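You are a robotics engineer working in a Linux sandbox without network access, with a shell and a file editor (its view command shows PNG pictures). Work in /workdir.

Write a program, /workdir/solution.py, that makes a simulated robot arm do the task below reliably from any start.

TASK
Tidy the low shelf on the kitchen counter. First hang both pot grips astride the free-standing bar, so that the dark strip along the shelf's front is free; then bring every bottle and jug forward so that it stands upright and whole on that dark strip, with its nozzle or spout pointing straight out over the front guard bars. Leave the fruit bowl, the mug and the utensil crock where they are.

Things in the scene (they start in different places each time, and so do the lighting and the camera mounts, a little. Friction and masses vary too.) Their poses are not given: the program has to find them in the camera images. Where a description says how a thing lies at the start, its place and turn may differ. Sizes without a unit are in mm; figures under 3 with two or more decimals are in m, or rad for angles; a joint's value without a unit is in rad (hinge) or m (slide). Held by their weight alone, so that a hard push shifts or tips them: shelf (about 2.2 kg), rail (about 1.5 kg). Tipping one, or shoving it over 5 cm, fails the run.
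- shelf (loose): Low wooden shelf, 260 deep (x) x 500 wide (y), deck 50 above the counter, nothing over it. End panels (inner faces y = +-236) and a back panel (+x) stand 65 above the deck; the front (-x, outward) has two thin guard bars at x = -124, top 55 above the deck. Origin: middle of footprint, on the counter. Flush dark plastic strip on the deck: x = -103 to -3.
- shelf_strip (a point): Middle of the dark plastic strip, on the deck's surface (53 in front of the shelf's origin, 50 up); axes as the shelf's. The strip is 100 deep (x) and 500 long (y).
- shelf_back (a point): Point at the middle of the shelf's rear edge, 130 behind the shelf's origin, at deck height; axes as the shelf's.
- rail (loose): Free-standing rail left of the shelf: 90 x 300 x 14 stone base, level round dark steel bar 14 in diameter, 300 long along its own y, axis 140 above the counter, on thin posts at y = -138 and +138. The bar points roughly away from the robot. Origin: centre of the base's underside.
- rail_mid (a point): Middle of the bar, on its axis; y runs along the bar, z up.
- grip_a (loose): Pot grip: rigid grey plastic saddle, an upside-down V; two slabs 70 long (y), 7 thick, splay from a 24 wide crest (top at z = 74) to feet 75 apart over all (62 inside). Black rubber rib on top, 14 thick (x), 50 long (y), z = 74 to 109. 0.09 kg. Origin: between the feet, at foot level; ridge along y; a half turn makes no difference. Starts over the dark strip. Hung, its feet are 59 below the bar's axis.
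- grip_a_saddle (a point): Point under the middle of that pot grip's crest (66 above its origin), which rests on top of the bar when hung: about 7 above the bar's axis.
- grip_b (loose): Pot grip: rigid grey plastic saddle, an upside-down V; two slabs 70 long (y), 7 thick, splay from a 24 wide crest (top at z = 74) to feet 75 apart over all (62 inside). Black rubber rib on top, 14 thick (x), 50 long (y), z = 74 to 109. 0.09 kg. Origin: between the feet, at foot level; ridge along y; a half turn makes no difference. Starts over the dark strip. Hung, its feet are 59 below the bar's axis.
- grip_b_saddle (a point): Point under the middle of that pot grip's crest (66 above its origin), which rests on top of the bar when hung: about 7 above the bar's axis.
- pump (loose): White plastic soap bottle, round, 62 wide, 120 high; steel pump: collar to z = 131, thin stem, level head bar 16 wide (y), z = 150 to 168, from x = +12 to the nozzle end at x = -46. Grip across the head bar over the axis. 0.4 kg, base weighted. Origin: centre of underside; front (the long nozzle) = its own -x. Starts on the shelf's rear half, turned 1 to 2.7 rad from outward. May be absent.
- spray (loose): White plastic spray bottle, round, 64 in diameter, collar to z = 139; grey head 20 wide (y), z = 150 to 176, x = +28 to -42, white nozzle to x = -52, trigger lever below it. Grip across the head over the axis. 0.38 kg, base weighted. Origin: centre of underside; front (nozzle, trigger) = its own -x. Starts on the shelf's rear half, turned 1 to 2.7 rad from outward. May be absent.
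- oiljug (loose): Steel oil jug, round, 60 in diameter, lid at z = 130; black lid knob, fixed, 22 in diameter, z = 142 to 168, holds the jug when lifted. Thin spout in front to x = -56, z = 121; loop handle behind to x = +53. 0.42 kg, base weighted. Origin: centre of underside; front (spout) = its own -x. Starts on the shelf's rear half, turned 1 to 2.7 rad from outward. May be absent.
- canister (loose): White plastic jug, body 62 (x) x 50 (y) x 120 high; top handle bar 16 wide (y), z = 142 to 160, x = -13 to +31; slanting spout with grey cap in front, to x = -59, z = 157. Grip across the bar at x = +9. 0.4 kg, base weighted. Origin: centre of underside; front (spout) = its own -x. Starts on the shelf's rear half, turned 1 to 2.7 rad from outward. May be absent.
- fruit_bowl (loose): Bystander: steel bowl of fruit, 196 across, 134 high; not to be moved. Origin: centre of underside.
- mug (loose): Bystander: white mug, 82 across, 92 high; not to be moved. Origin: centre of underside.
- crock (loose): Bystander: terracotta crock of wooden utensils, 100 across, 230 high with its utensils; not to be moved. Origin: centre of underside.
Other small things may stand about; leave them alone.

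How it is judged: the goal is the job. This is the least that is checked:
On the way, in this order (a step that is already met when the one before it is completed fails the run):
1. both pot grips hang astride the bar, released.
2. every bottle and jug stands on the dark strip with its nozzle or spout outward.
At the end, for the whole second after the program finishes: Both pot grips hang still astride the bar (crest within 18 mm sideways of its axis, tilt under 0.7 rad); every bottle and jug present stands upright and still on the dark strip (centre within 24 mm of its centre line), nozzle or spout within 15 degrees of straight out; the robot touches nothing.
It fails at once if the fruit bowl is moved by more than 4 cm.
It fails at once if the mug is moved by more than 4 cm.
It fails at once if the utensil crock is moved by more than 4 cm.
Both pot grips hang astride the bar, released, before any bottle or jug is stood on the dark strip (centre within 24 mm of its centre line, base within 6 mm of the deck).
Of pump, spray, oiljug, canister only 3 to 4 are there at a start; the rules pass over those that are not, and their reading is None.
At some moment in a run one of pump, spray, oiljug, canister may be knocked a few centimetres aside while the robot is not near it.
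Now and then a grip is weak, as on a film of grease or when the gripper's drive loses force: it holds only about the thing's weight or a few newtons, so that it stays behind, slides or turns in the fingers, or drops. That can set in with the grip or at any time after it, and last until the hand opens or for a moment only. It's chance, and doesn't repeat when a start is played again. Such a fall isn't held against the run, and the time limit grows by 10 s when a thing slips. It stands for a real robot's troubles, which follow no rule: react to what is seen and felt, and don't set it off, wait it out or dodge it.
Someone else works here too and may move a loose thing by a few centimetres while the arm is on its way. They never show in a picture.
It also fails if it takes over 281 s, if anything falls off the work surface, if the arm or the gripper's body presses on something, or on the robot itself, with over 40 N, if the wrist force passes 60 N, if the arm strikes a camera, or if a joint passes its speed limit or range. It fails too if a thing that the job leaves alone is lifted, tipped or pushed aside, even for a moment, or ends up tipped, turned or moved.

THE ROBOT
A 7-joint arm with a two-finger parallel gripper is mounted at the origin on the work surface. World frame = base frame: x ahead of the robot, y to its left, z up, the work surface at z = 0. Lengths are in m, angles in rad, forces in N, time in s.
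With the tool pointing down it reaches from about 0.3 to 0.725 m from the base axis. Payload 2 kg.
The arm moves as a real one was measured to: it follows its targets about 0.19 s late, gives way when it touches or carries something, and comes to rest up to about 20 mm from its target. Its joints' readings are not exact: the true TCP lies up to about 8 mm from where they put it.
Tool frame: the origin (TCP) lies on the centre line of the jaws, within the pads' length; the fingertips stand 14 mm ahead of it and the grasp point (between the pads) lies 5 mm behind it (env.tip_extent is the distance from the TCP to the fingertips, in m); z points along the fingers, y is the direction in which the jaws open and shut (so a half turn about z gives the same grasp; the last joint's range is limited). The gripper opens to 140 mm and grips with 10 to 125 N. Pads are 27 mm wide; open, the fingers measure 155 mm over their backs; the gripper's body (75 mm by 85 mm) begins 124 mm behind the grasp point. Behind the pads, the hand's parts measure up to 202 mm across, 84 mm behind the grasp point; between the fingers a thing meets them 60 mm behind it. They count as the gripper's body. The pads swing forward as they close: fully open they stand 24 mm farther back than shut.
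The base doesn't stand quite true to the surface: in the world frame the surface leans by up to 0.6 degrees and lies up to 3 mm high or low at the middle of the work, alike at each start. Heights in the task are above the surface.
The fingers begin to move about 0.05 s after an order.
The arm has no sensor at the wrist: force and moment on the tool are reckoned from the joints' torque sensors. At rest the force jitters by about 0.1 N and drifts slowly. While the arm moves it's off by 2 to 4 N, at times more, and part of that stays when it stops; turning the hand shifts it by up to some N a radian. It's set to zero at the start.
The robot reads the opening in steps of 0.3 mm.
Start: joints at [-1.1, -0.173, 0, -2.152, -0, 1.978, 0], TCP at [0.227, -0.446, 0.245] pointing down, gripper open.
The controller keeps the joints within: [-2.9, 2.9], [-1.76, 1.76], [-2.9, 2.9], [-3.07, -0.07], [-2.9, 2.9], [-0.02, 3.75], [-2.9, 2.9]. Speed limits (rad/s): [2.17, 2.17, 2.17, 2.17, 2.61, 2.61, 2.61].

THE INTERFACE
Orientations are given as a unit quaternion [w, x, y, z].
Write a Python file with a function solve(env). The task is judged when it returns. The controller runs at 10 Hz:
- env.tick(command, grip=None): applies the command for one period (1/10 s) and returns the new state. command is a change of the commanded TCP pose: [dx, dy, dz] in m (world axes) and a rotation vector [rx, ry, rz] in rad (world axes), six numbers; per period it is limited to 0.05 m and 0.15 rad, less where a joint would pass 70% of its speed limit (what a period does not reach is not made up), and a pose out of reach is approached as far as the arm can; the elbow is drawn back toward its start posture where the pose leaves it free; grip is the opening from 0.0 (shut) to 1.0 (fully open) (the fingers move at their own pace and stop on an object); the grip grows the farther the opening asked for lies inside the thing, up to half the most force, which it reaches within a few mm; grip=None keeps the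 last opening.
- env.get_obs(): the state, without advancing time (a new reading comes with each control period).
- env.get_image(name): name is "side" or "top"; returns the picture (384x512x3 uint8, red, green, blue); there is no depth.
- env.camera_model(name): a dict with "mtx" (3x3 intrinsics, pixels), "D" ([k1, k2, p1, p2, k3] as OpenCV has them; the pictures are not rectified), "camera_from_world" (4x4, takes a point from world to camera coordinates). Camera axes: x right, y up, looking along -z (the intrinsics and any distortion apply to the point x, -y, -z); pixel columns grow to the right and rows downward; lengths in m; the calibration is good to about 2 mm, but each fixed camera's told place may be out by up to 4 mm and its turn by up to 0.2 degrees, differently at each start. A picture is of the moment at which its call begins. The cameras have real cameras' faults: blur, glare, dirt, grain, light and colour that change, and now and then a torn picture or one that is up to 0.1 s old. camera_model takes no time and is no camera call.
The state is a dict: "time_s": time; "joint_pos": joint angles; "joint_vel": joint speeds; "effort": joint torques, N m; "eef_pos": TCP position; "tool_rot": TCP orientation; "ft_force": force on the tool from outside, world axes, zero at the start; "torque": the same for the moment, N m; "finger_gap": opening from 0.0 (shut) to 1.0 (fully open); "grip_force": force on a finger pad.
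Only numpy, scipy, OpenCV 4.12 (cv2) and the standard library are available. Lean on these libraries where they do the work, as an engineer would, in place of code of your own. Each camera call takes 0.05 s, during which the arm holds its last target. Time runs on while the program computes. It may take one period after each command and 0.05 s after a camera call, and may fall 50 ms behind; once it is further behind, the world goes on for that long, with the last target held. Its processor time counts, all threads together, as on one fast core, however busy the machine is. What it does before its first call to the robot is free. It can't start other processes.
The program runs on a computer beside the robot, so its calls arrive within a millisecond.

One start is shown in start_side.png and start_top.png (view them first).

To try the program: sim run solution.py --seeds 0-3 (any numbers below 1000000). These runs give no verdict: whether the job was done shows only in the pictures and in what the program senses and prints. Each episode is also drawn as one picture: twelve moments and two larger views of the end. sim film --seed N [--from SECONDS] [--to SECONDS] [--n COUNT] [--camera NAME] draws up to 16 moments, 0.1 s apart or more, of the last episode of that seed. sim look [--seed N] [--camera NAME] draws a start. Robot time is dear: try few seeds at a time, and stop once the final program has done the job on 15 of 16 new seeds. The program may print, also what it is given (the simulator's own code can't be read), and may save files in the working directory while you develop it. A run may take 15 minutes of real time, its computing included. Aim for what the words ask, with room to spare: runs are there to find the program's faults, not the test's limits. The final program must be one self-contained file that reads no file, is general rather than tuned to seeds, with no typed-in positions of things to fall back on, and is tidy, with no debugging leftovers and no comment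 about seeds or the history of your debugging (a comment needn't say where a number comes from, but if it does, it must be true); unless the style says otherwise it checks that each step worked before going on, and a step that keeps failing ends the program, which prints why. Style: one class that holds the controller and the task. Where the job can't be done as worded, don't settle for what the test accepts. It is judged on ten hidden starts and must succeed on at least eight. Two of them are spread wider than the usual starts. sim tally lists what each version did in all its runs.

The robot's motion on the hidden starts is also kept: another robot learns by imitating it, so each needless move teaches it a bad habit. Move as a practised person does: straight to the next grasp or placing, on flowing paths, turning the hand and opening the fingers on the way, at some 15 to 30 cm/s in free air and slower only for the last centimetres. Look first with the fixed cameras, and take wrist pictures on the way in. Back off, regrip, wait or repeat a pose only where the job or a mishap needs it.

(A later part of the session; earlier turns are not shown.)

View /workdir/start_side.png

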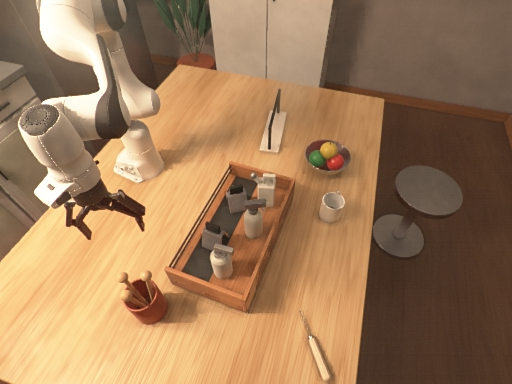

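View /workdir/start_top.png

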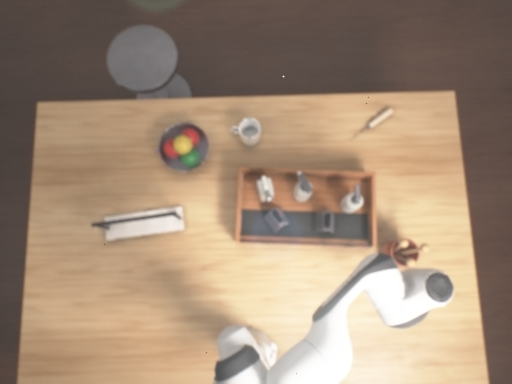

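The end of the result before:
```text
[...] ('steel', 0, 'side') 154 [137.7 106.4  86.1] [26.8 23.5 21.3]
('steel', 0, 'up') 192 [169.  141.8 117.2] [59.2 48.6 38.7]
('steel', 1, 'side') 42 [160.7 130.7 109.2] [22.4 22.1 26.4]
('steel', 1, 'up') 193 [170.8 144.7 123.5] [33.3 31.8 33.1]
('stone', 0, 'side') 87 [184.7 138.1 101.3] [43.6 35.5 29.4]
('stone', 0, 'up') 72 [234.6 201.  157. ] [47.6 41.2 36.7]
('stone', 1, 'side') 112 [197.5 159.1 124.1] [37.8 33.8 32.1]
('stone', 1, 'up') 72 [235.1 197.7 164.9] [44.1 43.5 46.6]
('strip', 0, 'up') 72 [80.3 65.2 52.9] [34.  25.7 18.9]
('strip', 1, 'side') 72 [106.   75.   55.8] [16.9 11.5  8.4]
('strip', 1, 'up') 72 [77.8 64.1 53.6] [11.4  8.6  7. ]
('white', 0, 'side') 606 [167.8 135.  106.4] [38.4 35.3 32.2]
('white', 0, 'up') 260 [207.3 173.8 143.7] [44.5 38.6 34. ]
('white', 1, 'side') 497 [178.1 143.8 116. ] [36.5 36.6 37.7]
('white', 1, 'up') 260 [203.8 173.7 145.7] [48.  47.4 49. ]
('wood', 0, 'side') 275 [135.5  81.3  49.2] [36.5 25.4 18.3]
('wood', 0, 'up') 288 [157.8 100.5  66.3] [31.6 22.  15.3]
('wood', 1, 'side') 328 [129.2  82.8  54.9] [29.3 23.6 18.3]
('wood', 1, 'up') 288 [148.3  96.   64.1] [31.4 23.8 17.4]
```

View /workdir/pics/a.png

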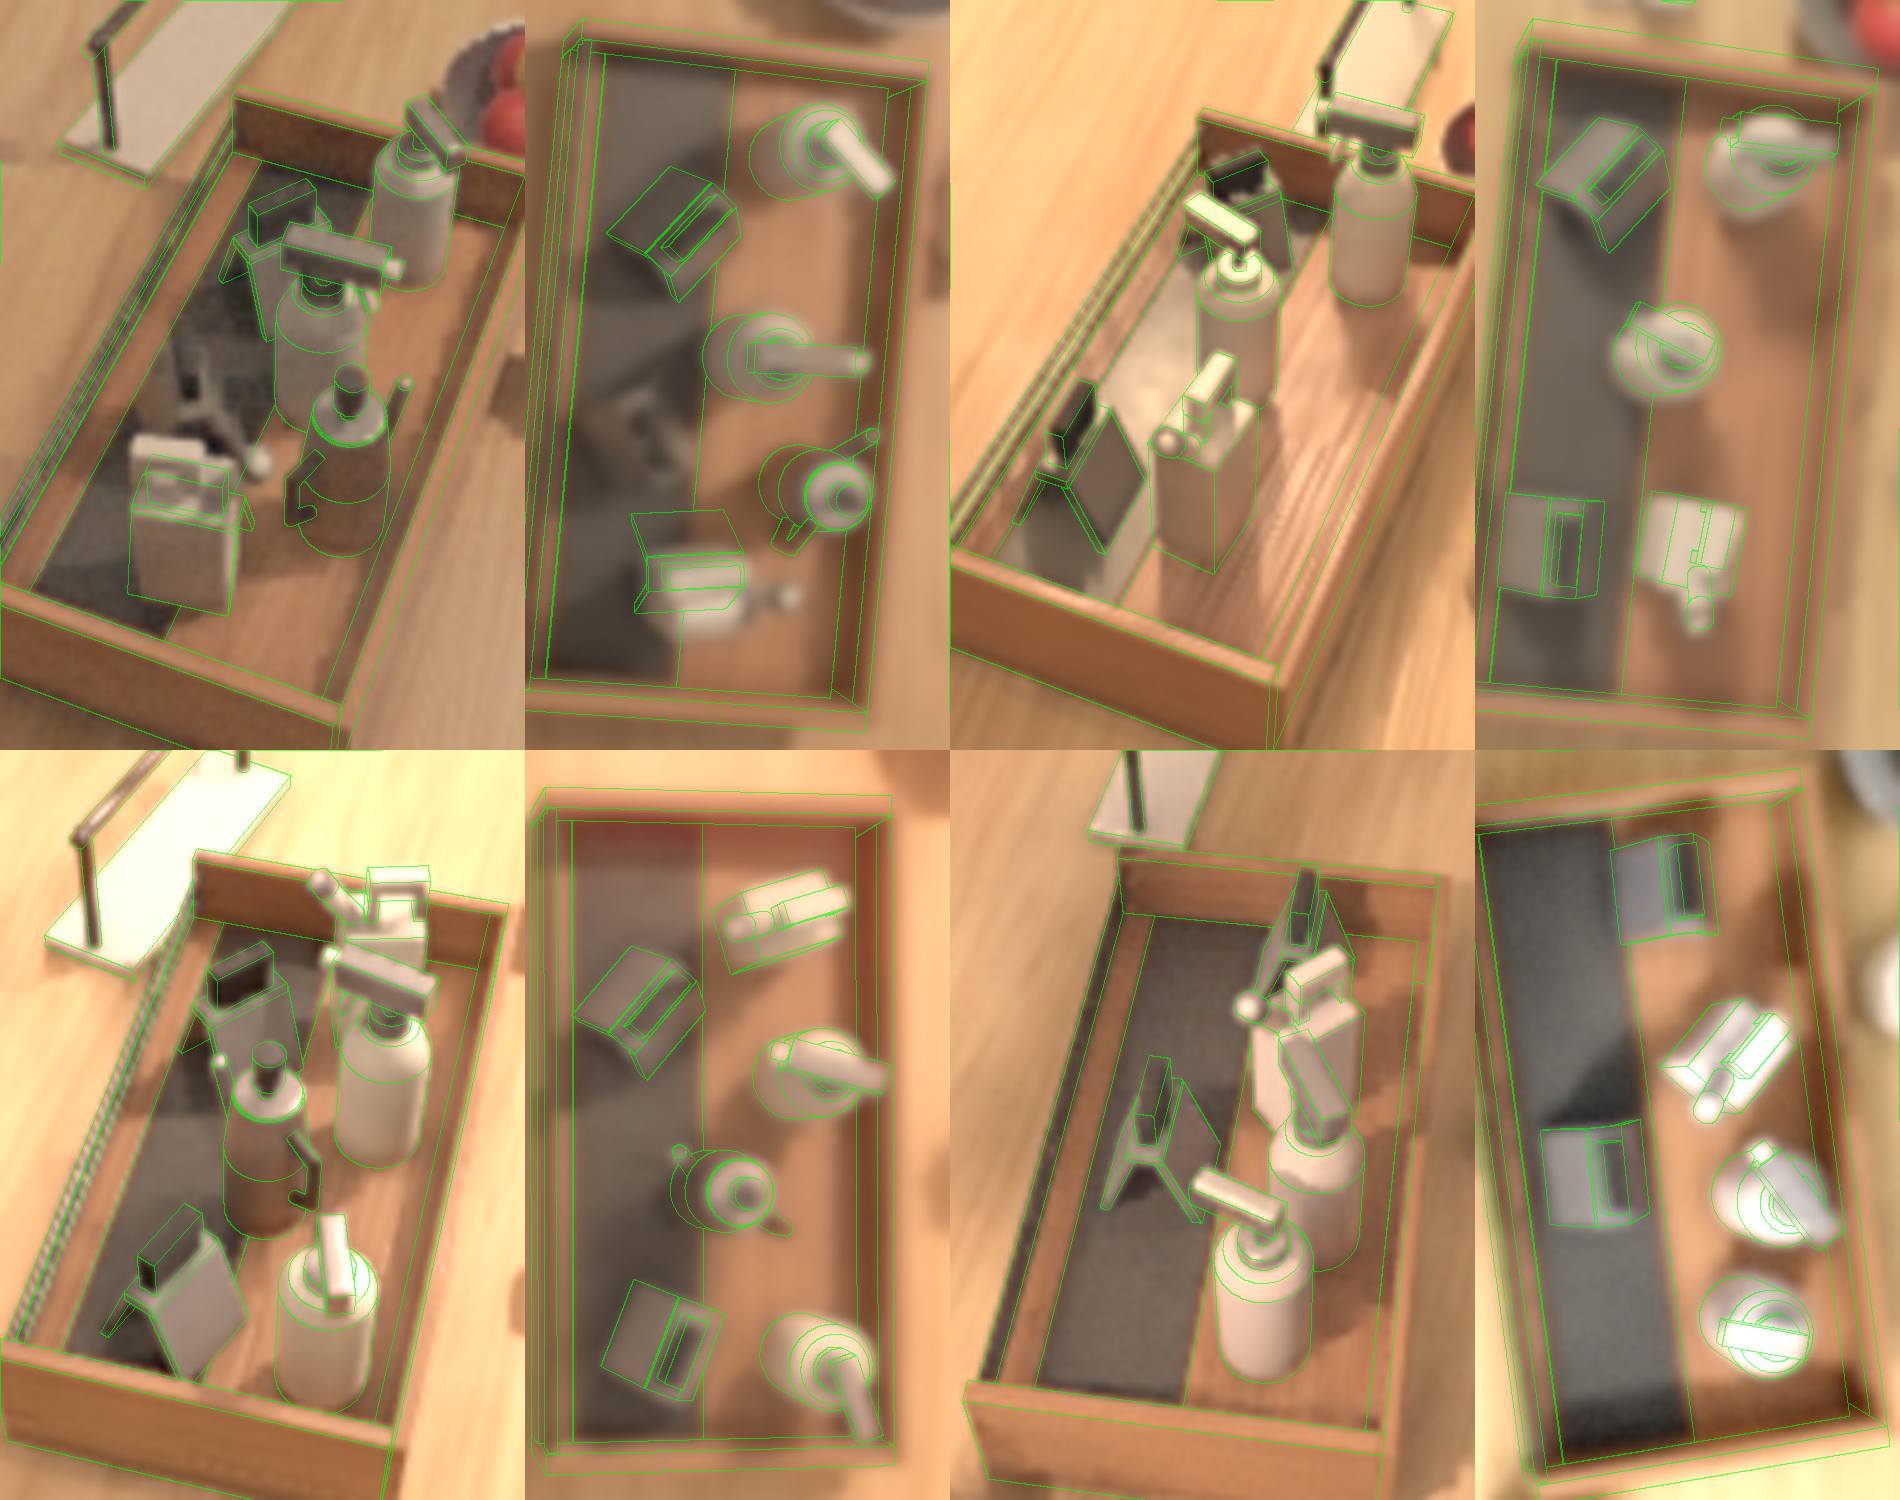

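```bash
cd /workdir; cat > dev/arm.py <<'E'
import numpy as np, pickle,time
from scipy.spatial.transform import Rotation as R
def solve(env):
    o=env.get_obs(); L=[]; IM=[]
    c=np.r_[0.227,-0.446,0.245,-1.1]
    def go(p,n,g=None):
        nonlocal c
        a=c.copy()
        for i in range(1,n+1):
            s=i/n; s=s*s*(3-2*s); t=a+(np.array(p)-a)*s; d=t-c; c=t
            o=env.tick([*d[:3],0,0,d[3]],g); L.append((c.copy(),g,o))
    def pic(): IM.append((env.get_obs(),env.get_image('side'),env.get_image('top')))
    go(c,3)
    go([.227,-.446,.36,-1.1],8); go([.45,-.15,.36,0],20); go(c,15);pic()
    go(c,10,.4);pic();go(c,10,0.1);pic(); go(c,8,.4)
    go([.45,-.15,.28,0],8); go(c,15);pic()
    for k in range(5): go(c+[.002,0,0,0],1); go(c,4)
    for k in range(8): go(c+[0,-.002,0,0],1); go(c,3)
    go([.58,-.15,.28,2.0],20); go(c,15);pic()
    go([.44,.37,.30,1.57],25); go(c,15);pic()
    t=env.get_obs()['time_s'];t0=time.process_time()
    while time.process_time()-t0<1: np.sort(np.random.rand(1000))
    print(env.tick([0]*6)['time_s']-t)
    pickle.dump((L,IM,{n:env.camera_model(n) for n in('side','top')}),open('/workdir/data/arm.pkl','wb'))
E
sim run dev/arm.py --seeds 0; cat > dev/arm2.py <<'E'
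import pickle,numpy as np,cv2,util as U
from scipy.spatial.transform import Rotation as R
np.set_printoptions(precision=1,suppress=True,linewidth=200)
L,IM,_=pickle.load(open('data/arm.pkl','rb'))
for i,(c,g,o) in enumerate(L):
    r=(R.from_quat(o['tool_rot'],scalar_first=True)*R.from_euler('xz',[np.pi,c[3]]).inv()).as_rotvec()
    if i%2==0 or 44<i<72:print(i,'%.2f'%o['time_s'],c*1e3,(o['eef_pos']-c[:3])*1e3,r*1e3,g,'%.1f'%(o['finger_gap']*140),o['ft_force'])
U.sheet([x[1] for x in IM]+[x[2] for x in IM],4,'pics/a.png')
U.sheet([cv2.resize(x[1][40:200,160:320],None,fx=5,fy=5,interpolation=cv2.INTER_CUBIC) for x in IM[:4]],2,'pics/b.png')
E
python3 dev/arm2.py
```

View /workdir/pics/a.png

View /workdir/pics/b.png

```text
seed 0: ran (25.88 s, 0.98 s of it while the program computed)
  peaks (forces smoothed over 0.04 s; joint_speed as a share of its limit): {'wrist_N': 1.55, 'joint_speed': 0.54}
  printed:
    1.0833000000000013
seed 0 drawn, picture: /workdir/pics/film_77_0.png
1 run
0 0.10 [  227.  -446.   245. -1100.] [-0.6  1.1 -2.1] [4.  2.1 0. ] None 140.1 [ 0.1 -0.2  0.1]
2 0.30 [  227.  -446.   245. -1100.] [-0.6  1.1 -2.1] [ 4.   2.1 -0. ] None 140.1 [-0.2 -0.4  0. ]
4 0.50 [  227.  -446.   263. -1100.] [ -0.5   1.1 -20.1] [4. 2. 0.] None 140.1 [-0.1 -0.5 -0.2]
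6 0.70 [  227.   -446.    302.5 -1100. ] [  0.7  -1.5 -49.4] [ 0.2  0.1 -0. ] None 140.1 [-1.1  0.4 -3.5]
8 0.90 [  227.  -446.   342. -1100.] [  1.4  -2.8 -50.9] [-2.7 -1.4  0. ] None 140.1 [ 0.2  1.  -2.1]
10 1.10 [  227.  -446.   360. -1100.] [  1.3  -2.6 -26. ] [-10.6  -5.4  -0. ] None 140.1 [-0.5  0.5 -0.6]
12 1.30 [  233.2  -437.7   360.  -1069.2] [ -4.9 -10.8  -6.7] [-14.6  -7.7 -30.7] None 140.1 [-1.5 -0.6  1.5]
14 1.50 [ 250.2 -415.2  360.  -985.6] [-15.6 -27.3  -6.7] [ -8.3  -3.9 -92.9] None 140.1 [-1.9  0.9 -1.2]
16 1.70 [ 275.2 -382.1  360.  -862.4] [-19.8 -42.4  -6.1] [  -5.4    2.8 -134.8] None 140.1 [-3.5 -1.5 -0.7]
18 1.90 [ 305.5 -341.8  360.  -712.8] [-21.2 -49.1  -4.8] [  -4.6    4.2 -160.8] None 140.1 [-2.7 -1.7 -0.8]
20 2.10 [ 338.5 -298.   360.  -550. ] [-21.9 -50.1  -3.6] [  -5.3    2.6 -174.3] None 140.1 [-5.2 -0.6 -1.6]
22 2.30 [ 371.5 -254.2  360.  -387.2] [-21.6 -47.6  -3.3] [  -6.7    0.9 -175.5] None 140.1 [-6.3  0.8 -1.1]
24 2.50 [ 401.8 -213.9  360.  -237.6] [-20.  -42.2  -3.8] [  -7.5    0.7 -164.4] None 140.1 [-6.2 -1.1 -1.8]
26 2.70 [ 426.8 -180.8  360.  -114.4] [-19.4 -32.8  -4.8] [  -8.7    2.6 -141.2] None 140.1 [-8.  -1.7 -2.5]
28 2.90 [ 443.8 -158.3  360.   -30.8] [-19.5 -20.3  -5.9] [ -11.9    5.6 -105.6] None 140.1 [-7.9 -1.9 -0.9]
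30 3.10 [ 450. -150.  360.    0.] [-13.1  -6.3  -6.3] [-11.    6.2 -57.1] None 140.1 [-8.9 -2.2 -0.9]
32 3.30 [ 450. -150.  360.    0.] [-6.3  2.1 -6.9] [ -7.5   6.7 -26.6] None 140.1 [-10.1  -2.4  -0.8]
34 3.50 [ 450. -150.  360.    0.] [-5.   2.7 -7.2] [ -3.2   6.  -22.4] None 140.1 [-11.5  -2.4  -0. ]
36 3.70 [ 450. -150.  360.    0.] [-4.8  3.  -6.9] [  1.2   3.9 -21.5] None 140.1 [-11.1  -2.6  -1.2]
38 3.90 [ 450. -150.  360.    0.] [-4.5  4.  -6.6] [  5.1   2.1 -18.9] None 140.1 [-10.5  -3.6  -1. ]
40 4.10 [ 450. -150.  360.    0.] [-4.2  4.9 -6.6] [  8.9   0.7 -16.7] None 140.1 [-10.8  -2.2  -0.8]
42 4.30 [ 450. -150.  360.    0.] [-3.9  5.7 -6.5] [ 12.4  -0.4 -14.8] None 140.1 [-9.1 -2.5 -1.5]
44 4.50 [ 450. -150.  360.    0.] [-3.8  6.2 -6.5] [ 14.7  -1.1 -12.8] None 140.1 [-9.8 -3.1 -1.7]
45 4.60 [ 450. -150.  360.    0.] [-3.8  6.2 -6.5] [ 15.1  -1.2 -11.6] None 140.1 [-9.9 -3.1 -1.5]
46 4.80 [ 450. -150.  360.    0.] [-3.8  6.2 -6.5] [15.5 -1.3 -9.8] 0.4 130.0 [-10.3  -3.1  -2. ]
47 4.90 [ 450. -150.  360.    0.] [-3.8  6.2 -6.5] [15.6 -1.3 -9.1] 0.4 105.3 [-10.3  -3.1  -2. ]
48 5.00 [ 450. -150.  360.    0.] [-3.9  6.2 -6.5] [15.7 -1.3 -8.2] 0.4 80.2 [-10.7  -3.1  -2.1]
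49 5.10 [ 450. -150.  360.    0.] [-3.9  6.1 -6.5] [15.8 -1.2 -7.2] 0.4 56.9 [-10.6  -3.3  -1.7]
50 5.20 [ 450. -150.  360.    0.] [-3.9  6.1 -6.5] [16.  -1.2 -6.3] 0.4 56.0 [-11.   -3.7  -1.4]
51 5.30 [ 450. -150.  360.    0.] [-3.9  6.1 -6.5] [16.1 -1.2 -5.3] 0.4 56.0 [-10.4  -3.5  -1.5]
52 5.40 [ 450. -150.  360.    0.] [-4.   6.1 -6.5] [16.2 -1.2 -4.4] 0.4 56.0 [-10.6  -3.4  -1.5]
53 5.50 [ 450. -150.  360.    0.] [-4.   6.  -6.5] [16.4 -1.3 -3.6] 0.4 56.0 [-10.6  -3.7  -1.5]
54 5.60 [ 450. -150.  360.    0.] [-4.   6.  -6.5] [16.5 -1.3 -2.7] 0.4 56.0 [-10.7  -3.8  -1.4]
55 5.70 [ 450. -150.  360.    0.] [-4.   6.  -6.5] [16.6 -1.3 -1.9] 0.4 56.0 [-10.6  -3.9  -1.6]
56 5.90 [ 450. -150.  360.    0.] [-4.   6.  -6.5] [16.9 -1.3 -0.7] 0.1 46.2 [-10.3  -3.7  -1.5]
57 6.00 [ 450. -150.  360.    0.] [-4.1  6.  -6.5] [16.9 -1.3 -0.2] 0.1 21.1 [-10.   -3.6  -1.4]
58 6.10 [ 450. -150.  360.    0.] [-4.1  6.  -6.5] [17.  -1.3  0.4] 0.1 14.1 [-10.2  -3.1  -1.7]
59 6.20 [ 450. -150.  360.    0.] [-4.1  6.  -6.5] [17.1 -1.3  1. ] 0.1 14.1 [-9.8 -3.3 -1.7]
60 6.30 [ 450. -150.  360.    0.] [-4.1  5.9 -6.5] [17.1 -1.3  1.7] 0.1 14.1 [-9.9 -3.3 -2. ]
61 6.40 [ 450. -150.  360.    0.] [-4.1  5.9 -6.5] [17.2 -1.3  2.3] 0.1 14.1 [-9.6 -3.4 -1.8]
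62 6.50 [ 450. -150.  360.    0.] [-4.1  5.9 -6.5] [17.3 -1.4  2.9] 0.1 14.1 [-9.7 -3.2 -1.5]
63 6.60 [ 450. -150.  360.    0.] [-4.1  5.9 -6.5] [17.4 -1.4  3.5] 0.1 14.1 [-9.8 -3.3 -1.5]
64 6.70 [ 450. -150.  360.    0.] [-4.2  5.9 -6.5] [17.5 -1.4  4.1] 0.1 14.1 [-9.7 -2.8 -1.6]
65 6.80 [ 450. -150.  360.    0.] [-4.2  5.9 -6.5] [17.6 -1.4  4.6] 0.1 14.1 [-10.2  -2.7  -1.5]
66 7.00 [ 450. -150.  360.    0.] [-4.2  5.9 -6.5] [17.8 -1.4  5.5] 0.4 23.9 [-10.3  -2.4  -1.6]
67 7.10 [ 450. -150.  360.    0.] [-4.2  5.9 -6.5] [17.8 -1.4  5.8] 0.4 49.0 [-10.4  -2.4  -1.5]
68 7.20 [ 450. -150.  360.    0.] [-4.2  5.9 -6.5] [17.8 -1.4  6.2] 0.4 56.0 [-10.2  -2.1  -1.6]
69 7.30 [ 450. -150.  360.    0.] [-4.2  5.8 -6.5] [17.9 -1.4  6.6] 0.4 56.0 [-10.   -2.5  -1.7]
70 7.40 [ 450. -150.  360.    0.] [-4.2  5.8 -6.5] [17.9 -1.4  7.1] 0.4 56.0 [-9.9 -2.8 -1.6]
71 7.50 [ 450. -150.  360.    0.] [-4.2  5.8 -6.5] [18.  -1.4  7.5] 0.4 56.0 [-9.6 -2.8 -1.7]
72 7.60 [ 450. -150.  360.    0.] [-4.2  5.8 -6.5] [18.1 -1.4  7.9] 0.4 56.0 [-9.4 -2.6 -1.8]
74 7.80 [ 450.  -150.   356.6    0. ] [-4.3  5.8 -3.1] [18.2 -1.4  8.7] None 56.0 [-9.  -2.1 -1.9]
76 8.00 [ 450.  -150.   334.7    0. ] [-4.   5.7 16.7] [19.7  1.8  9.5] None 56.0 [-10.   -2.7   0.6]
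78 8.20 [ 450.  -150.   305.3    0. ] [-0.9  4.6 28.5] [20.8  2.9  9.2] None 56.0 [-10.   -3.3   1.5]
80 8.40 [ 450.  -150.   283.4    0. ] [-0.1  4.2 19.7] [22.4  8.4  8.9] None 56.0 [-10.8  -1.9  -0.5]
82 8.60 [ 450. -150.  280.    0.] [-1.4  4.6  0.6] [23.6 13.4  9.1] None 56.0 [-9.1 -4.5 -2.1]
84 8.80 [ 450. -150.  280.    0.] [-1.9  4.9 -3.8] [23.8 13.5  9.6] None 56.0 [-9.5 -2.8 -0.3]
86 9.00 [ 450. -150.  280.    0.] [-1.4  4.8 -3.7] [23.7 12.1  9.9] None 56.0 [-10.1  -3.   -0.1]
88 9.20 [ 450. -150.  280.    0.] [-1.4  4.8 -3.7] [23.8 12.  10.3] None 56.0 [-10.3  -3.3  -0.1]
90 9.40 [ 450. -150.  280.    0.] [-1.4  4.8 -3.7] [23.8 11.9 10.7] None 56.0 [-10.1  -3.2  -0.1]
92 9.60 [ 450. -150.  280.    0.] [-1.4  4.8 -3.7] [23.8 11.9 11. ] None 56.0 [-10.2  -3.4  -0.1]
94 9.80 [ 450. -150.  280.    0.] [-1.4  4.8 -3.7] [23.9 11.9 11.4] None 56.0 [-10.2  -3.6  -0.2]
96 10.00 [ 450. -150.  280.    0.] [-1.4  4.7 -3.7] [23.9 11.9 11.7] None 56.0 [-10.2  -4.1   0.2]
98 10.30 [ 452. -150.  280.    0.] [-3.1  4.8 -3.6] [23.7 11.1 12.2] None 56.0 [-9.7 -4.2  0.4]
100 10.50 [ 452. -150.  280.    0.] [-2.7  5.1 -3.5] [23.5 10.3 13.3] None 56.0 [-10.   -3.1   0.2]
102 10.70 [ 454. -150.  280.    0.] [-4.7  5.1 -3.5] [23.5 10.2 13.6] None 56.0 [-9.9 -3.2  0.3]
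104 10.90 [ 454. -150.  280.    0.] [-4.1  5.3 -3.4] [23.1  8.8 14.4] None 56.0 [-10.2  -2.7   0.7]
106 11.10 [ 454. -150.  280.    0.] [-4.   5.5 -3.4] [23.   8.6 15.1] None 56.0 [-10.2  -3.1  -0.1]
108 11.30 [ 456. -150.  280.    0.] [-5.7  5.5 -3.3] [22.9  7.8 15.4] None 56.0 [-11.1  -3.1  -0.5]
110 11.50 [ 456. -150.  280.    0.] [-5.3  5.8 -3.2] [22.6  7.  16.3] None 56.0 [-11.1  -2.9  -1.3]
112 11.70 [ 458. -150.  280.    0.] [-7.2  5.8 -3.2] [22.6  6.9 16.4] None 56.0 [-10.8  -2.8  -1.3]
114 11.90 [ 458. -150.  280.    0.] [-6.5  6.  -3.7] [22.4  6.1 16.4] None 56.0 [-9.1 -3.1 -1.6]
116 12.10 [ 458. -150.  280.    0.] [-6.2  6.2 -4.2] [22.5  6.6 16.5] None 56.0 [-9.2 -3.4 -1.7]
118 12.30 [ 460. -150.  280.    0.] [-7.9  6.2 -4.3] [22.4  6.  16.4] None 56.0 [-10.   -2.5  -1.4]
120 12.50 [ 460. -150.  280.    0.] [-7.3  6.5 -5. ] [22.3  6.  16.5] None 56.0 [-9.1 -2.6 -0.6]
122 12.70 [ 460. -152.  280.    0.] [-7.2  8.5 -5.2] [22.4  6.2 16.5] None 56.0 [-9.2 -2.1 -0.7]
124 12.90 [ 460. -152.  280.    0.] [-7.4  7.1 -5.3] [22.   5.9 14.5] None 56.0 [-9.  -2.9 -0.3]
126 13.10 [ 460. -154.  280.    0.] [-7.6  8.5 -5.4] [22.1  5.9 13.4] None 56.0 [-8.3 -3.2 -0.1]
128 13.30 [ 460. -154.  280.    0.] [-7.7  7.3 -5.5] [21.6  5.8 11.8] None 56.0 [-9.6 -4.7 -0.9]
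130 13.50 [ 460. -156.  280.    0.] [-7.7  8.8 -5.6] [21.8  5.9 10.8] None 56.0 [-11.2  -3.3  -0.2]
132 13.70 [ 460. -156.  280.    0.] [-7.7  7.5 -5.5] [21.3  5.8  9.2] None 56.0 [-10.2  -4.3  -0.8]
134 13.90 [ 460. -158.  280.    0.] [-7.6  9.  -5.6] [21.5  5.8  8.3] None 56.0 [-9.7 -3.1 -0.6]
136 14.10 [ 460. -158.  280.    0.] [-7.6  7.8 -5.5] [21.1  5.8  6.7] None 56.0 [-10.2  -2.5  -0.3]
138 14.30 [ 460. -160.  280.    0.] [-7.5  9.3 -5.6] [21.3  5.9  5.8] None 56.0 [-10.3  -2.3  -0.3]
140 14.50 [ 460. -160.  280.    0.] [-7.4  8.1 -5.5] [20.9  5.9  4.3] None 56.0 [-9.9 -3.   0.1]
142 14.70 [ 460. -162.  280.    0.] [-7.3  9.6 -5.6] [21.   5.9  3.5] None 56.0 [-10.   -3.4  -1. ]
144 14.90 [ 460. -162.  280.    0.] [-7.3  8.5 -5.5] [20.6  5.9  2. ] None 56.0 [-9.3 -3.7 -0.6]
146 15.10 [ 460. -164.  280.    0.] [-7.2 10.  -5.6] [20.8  5.9  1.1] None 56.0 [-9.6 -3.1 -0.6]
148 15.30 [ 460. -164.  280.    0.] [-7.1  8.8 -5.5] [20.4  5.9 -0.3] None 56.0 [-9.3 -4.  -0.3]
150 15.50 [ 460. -166.  280.    0.] [-7.  10.4 -5.6] [20.6  6.  -1.1] None 56.0 [-10.   -3.9  -1. ]
152 15.70 [ 460. -166.  280.    0.] [-7.   9.3 -5.5] [20.2  5.9 -2.6] None 56.0 [-8.  -2.5 -0.7]
154 15.90 [ 460.9 -165.9  280.    14.5] [-7.7  8.7 -5.6] [ 20.3   6.1 -17.8] None 56.0 [-8.7 -2.1 -1.3]
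156 16.10 [ 467.3 -165.   280.   121.5] [-13.3   7.2  -5.4] [  18.6    7.  -110.2] None 56.0 [-9.8 -2.  -1.1]
158 16.30 [ 478.8 -163.5  280.   312.5] [-19.1   6.6  -4.9] [  17.4    6.3 -195.6] None 56.0 [-11.2  -4.8  -1.3]
160 16.50 [ 493.8 -161.5  280.   563.5] [-23.2   7.   -4.8] [  17.5    5.8 -257.4] None 56.0 [-10.6  -4.9  -1.3]
162 16.70 [ 511.  -159.2  280.   850.5] [-25.4   6.7  -5.1] [  17.8    4.6 -296.1] None 56.0 [-13.2  -6.2  -0.7]
164 16.90 [ 529.  -156.8  280.  1149.5] [-25.6   6.   -5.6] [  17.     1.9 -311.3] None 56.0 [-10.6 -11.   -1.5]
166 17.10 [ 546.2 -154.5  280.  1436.5] [-23.7   5.2  -6.2] [  15.5   -2.5 -303.2] None 56.0 [-10.1 -13.3  -2.6]
168 17.30 [ 561.2 -152.5  280.  1687.5] [-19.9   3.8  -6.9] [  13.9   -8.4 -272.2] None 56.0 [ -9.7 -13.9  -0.9]
170 17.50 [ 572.7 -151.   280.  1878.5] [-15.    2.4  -7.6] [  12.2  -13.2 -218.2] None 56.0 [ -7.7 -17.6  -2.3]
172 17.70 [ 579.1 -150.1  280.  1985.5] [-9.8  2.4 -8. ] [  11.7  -12.8 -140.4] None 56.0 [ -6.4 -15.1  -0.9]
174 17.90 [ 580. -150.  280. 2000.] [-3.8  3.1 -8.1] [ 11.7 -12.  -54.2] None 56.0 [ -4.4 -16.7  -2.6]
176 18.10 [ 580. -150.  280. 2000.] [-1.9  3.1 -8. ] [ 11.8 -11.3 -29.1] None 56.0 [ -3.7 -17.2   0.4]
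178 18.30 [ 580. -150.  280. 2000.] [-1.7  3.1 -7.5] [ 11.8 -11.3 -25.2] None 56.0 [ -3.7 -17.7  -0.8]
180 18.50 [ 580. -150.  280. 2000.] [-1.7  3.1 -7.5] [ 11.8 -11.3 -24.6] None 56.0 [ -4.2 -18.3  -0.7]
182 18.70 [ 580. -150.  280. 2000.] [-1.7  3.1 -7.5] [ 11.8 -11.2 -24.5] None 56.0 [ -4.  -18.2  -0.8]
184 18.90 [ 580. -150.  280. 2000.] [-1.8  3.1 -7.5] [ 11.8 -11.2 -24.4] None 56.0 [ -4.1 -18.2  -0.9]
186 19.10 [ 580. -150.  280. 2000.] [-1.8  3.1 -7.5] [ 11.8 -11.2 -24.4] None 56.0 [ -3.9 -18.2  -0.8]
188 19.30 [ 580. -150.  280. 2000.] [-1.8  3.1 -7.5] [ 11.8 -11.2 -24.4] None 56.0 [ -4.1 -18.2  -0.8]
190 19.60 [ 577.5 -140.5  280.4 1992.2] [ 0.8 -5.9 -7.9] [ 11.9 -11.  -15.9] None 56.0 [ -3.5 -17.6  -0.7]
192 19.80 [ 570.4 -114.3  281.4 1970.5] [  8.8 -24.1  -9.1] [13.2 -8.4 18.3] None 56.0 [ -4.1 -18.5  -0.8]
194 20.00 [ 559.7  -74.5  282.9 1937.6] [ 20.5 -38.6 -10.5] [16.1 -4.2 43.5] None 56.0 [ -4.4 -17.1  -1.6]
196 20.20 [ 546.2  -24.3  284.8 1896.1] [ 26.2 -45.4 -10.2] [17.9  1.2 56.3] None 56.0 [ -4.5 -17.5  -1.8]
198 20.40 [ 530.7   33.   287.  1848.6] [ 27.  -49.7  -8.5] [14.8  5.2 65.2] None 56.0 [ -4.8 -17.9  -0. ]
200 20.60 [ 514.2   94.4  289.4 1797.9] [ 26.  -53.1  -7.6] [ 6.8  7.4 71.5] None 56.0 [ -5.  -17.7  -0.1]
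202 20.80 [ 497.5  156.6  291.8 1746.5] [ 24.4 -53.9  -7.7] [ 0.   6.2 74.3] None 56.0 [ -7.4 -17.9  -1.8]
204 21.00 [ 481.4  216.3  294.1 1697.1] [ 22.  -51.3  -8. ] [-1.3  2.8 73.3] None 56.0 [ -6.  -15.6  -0.5]
206 21.20 [ 466.8  270.5  296.2 1652.3] [ 14.6 -48.9 -10.4] [-5.2  1.7 68.3] None 56.0 [ -7.6 -16.3  -0.2]
208 21.40 [ 454.6  315.9  297.9 1614.7] [  6.9 -43.3  -8.4] [-2.  -7.1 59.9] None 56.0 [ -5.9 -15.2  -1.5]
210 21.60 [ 445.6  349.3  299.2 1587.1] [  2.5 -30.7  -6.8] [12.1 -9.9 48.3] None 56.0 [ -7.3 -16.3  -0.9]
212 21.80 [ 440.7  367.6  299.9 1572. ] [ -1.3 -15.8  -7.3] [20.4 -4.3 34.9] None 56.0 [ -7.2 -15.4  -0.5]
214 22.00 [ 440.  370.  300. 1570.] [-4.7 -0.1 -7.6] [21.4 -0.5 23.1] None 56.0 [ -8.4 -15.4  -1.2]
216 22.20 [ 440.  370.  300. 1570.] [-4.3  3.5 -7.6] [21.8  1.8 19. ] None 56.0 [ -8.  -15.6  -1.8]
218 22.40 [ 440.  370.  300. 1570.] [-2.8  2.1 -7.1] [21.5  1.8 15.5] None 56.0 [ -8.  -14.5  -0.8]
220 22.60 [ 440.  370.  300. 1570.] [-2.8  2.1 -7. ] [21.   1.5 15.4] None 56.0 [ -7.7 -14.8  -1.1]
222 22.80 [ 440.  370.  300. 1570.] [-2.9  2.2 -7.1] [20.6  1.3 15.7] None 56.0 [ -7.3 -14.8  -1.5]
224 23.00 [ 440.  370.  300. 1570.] [-2.8  2.1 -7.1] [20.2  1.1 15.5] None 56.0 [ -7.4 -15.5  -0.9]
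226 23.20 [ 440.  370.  300. 1570.] [-2.6  2.  -7.1] [19.9  0.8 15.3] None 56.0 [ -7.9 -15.4  -1.1]
228 23.40 [ 440.  370.  300. 1570.] [-2.6  1.9 -7.1] [19.6  0.6 15.2] None 56.0 [ -7.7 -15.4  -1.1]
```

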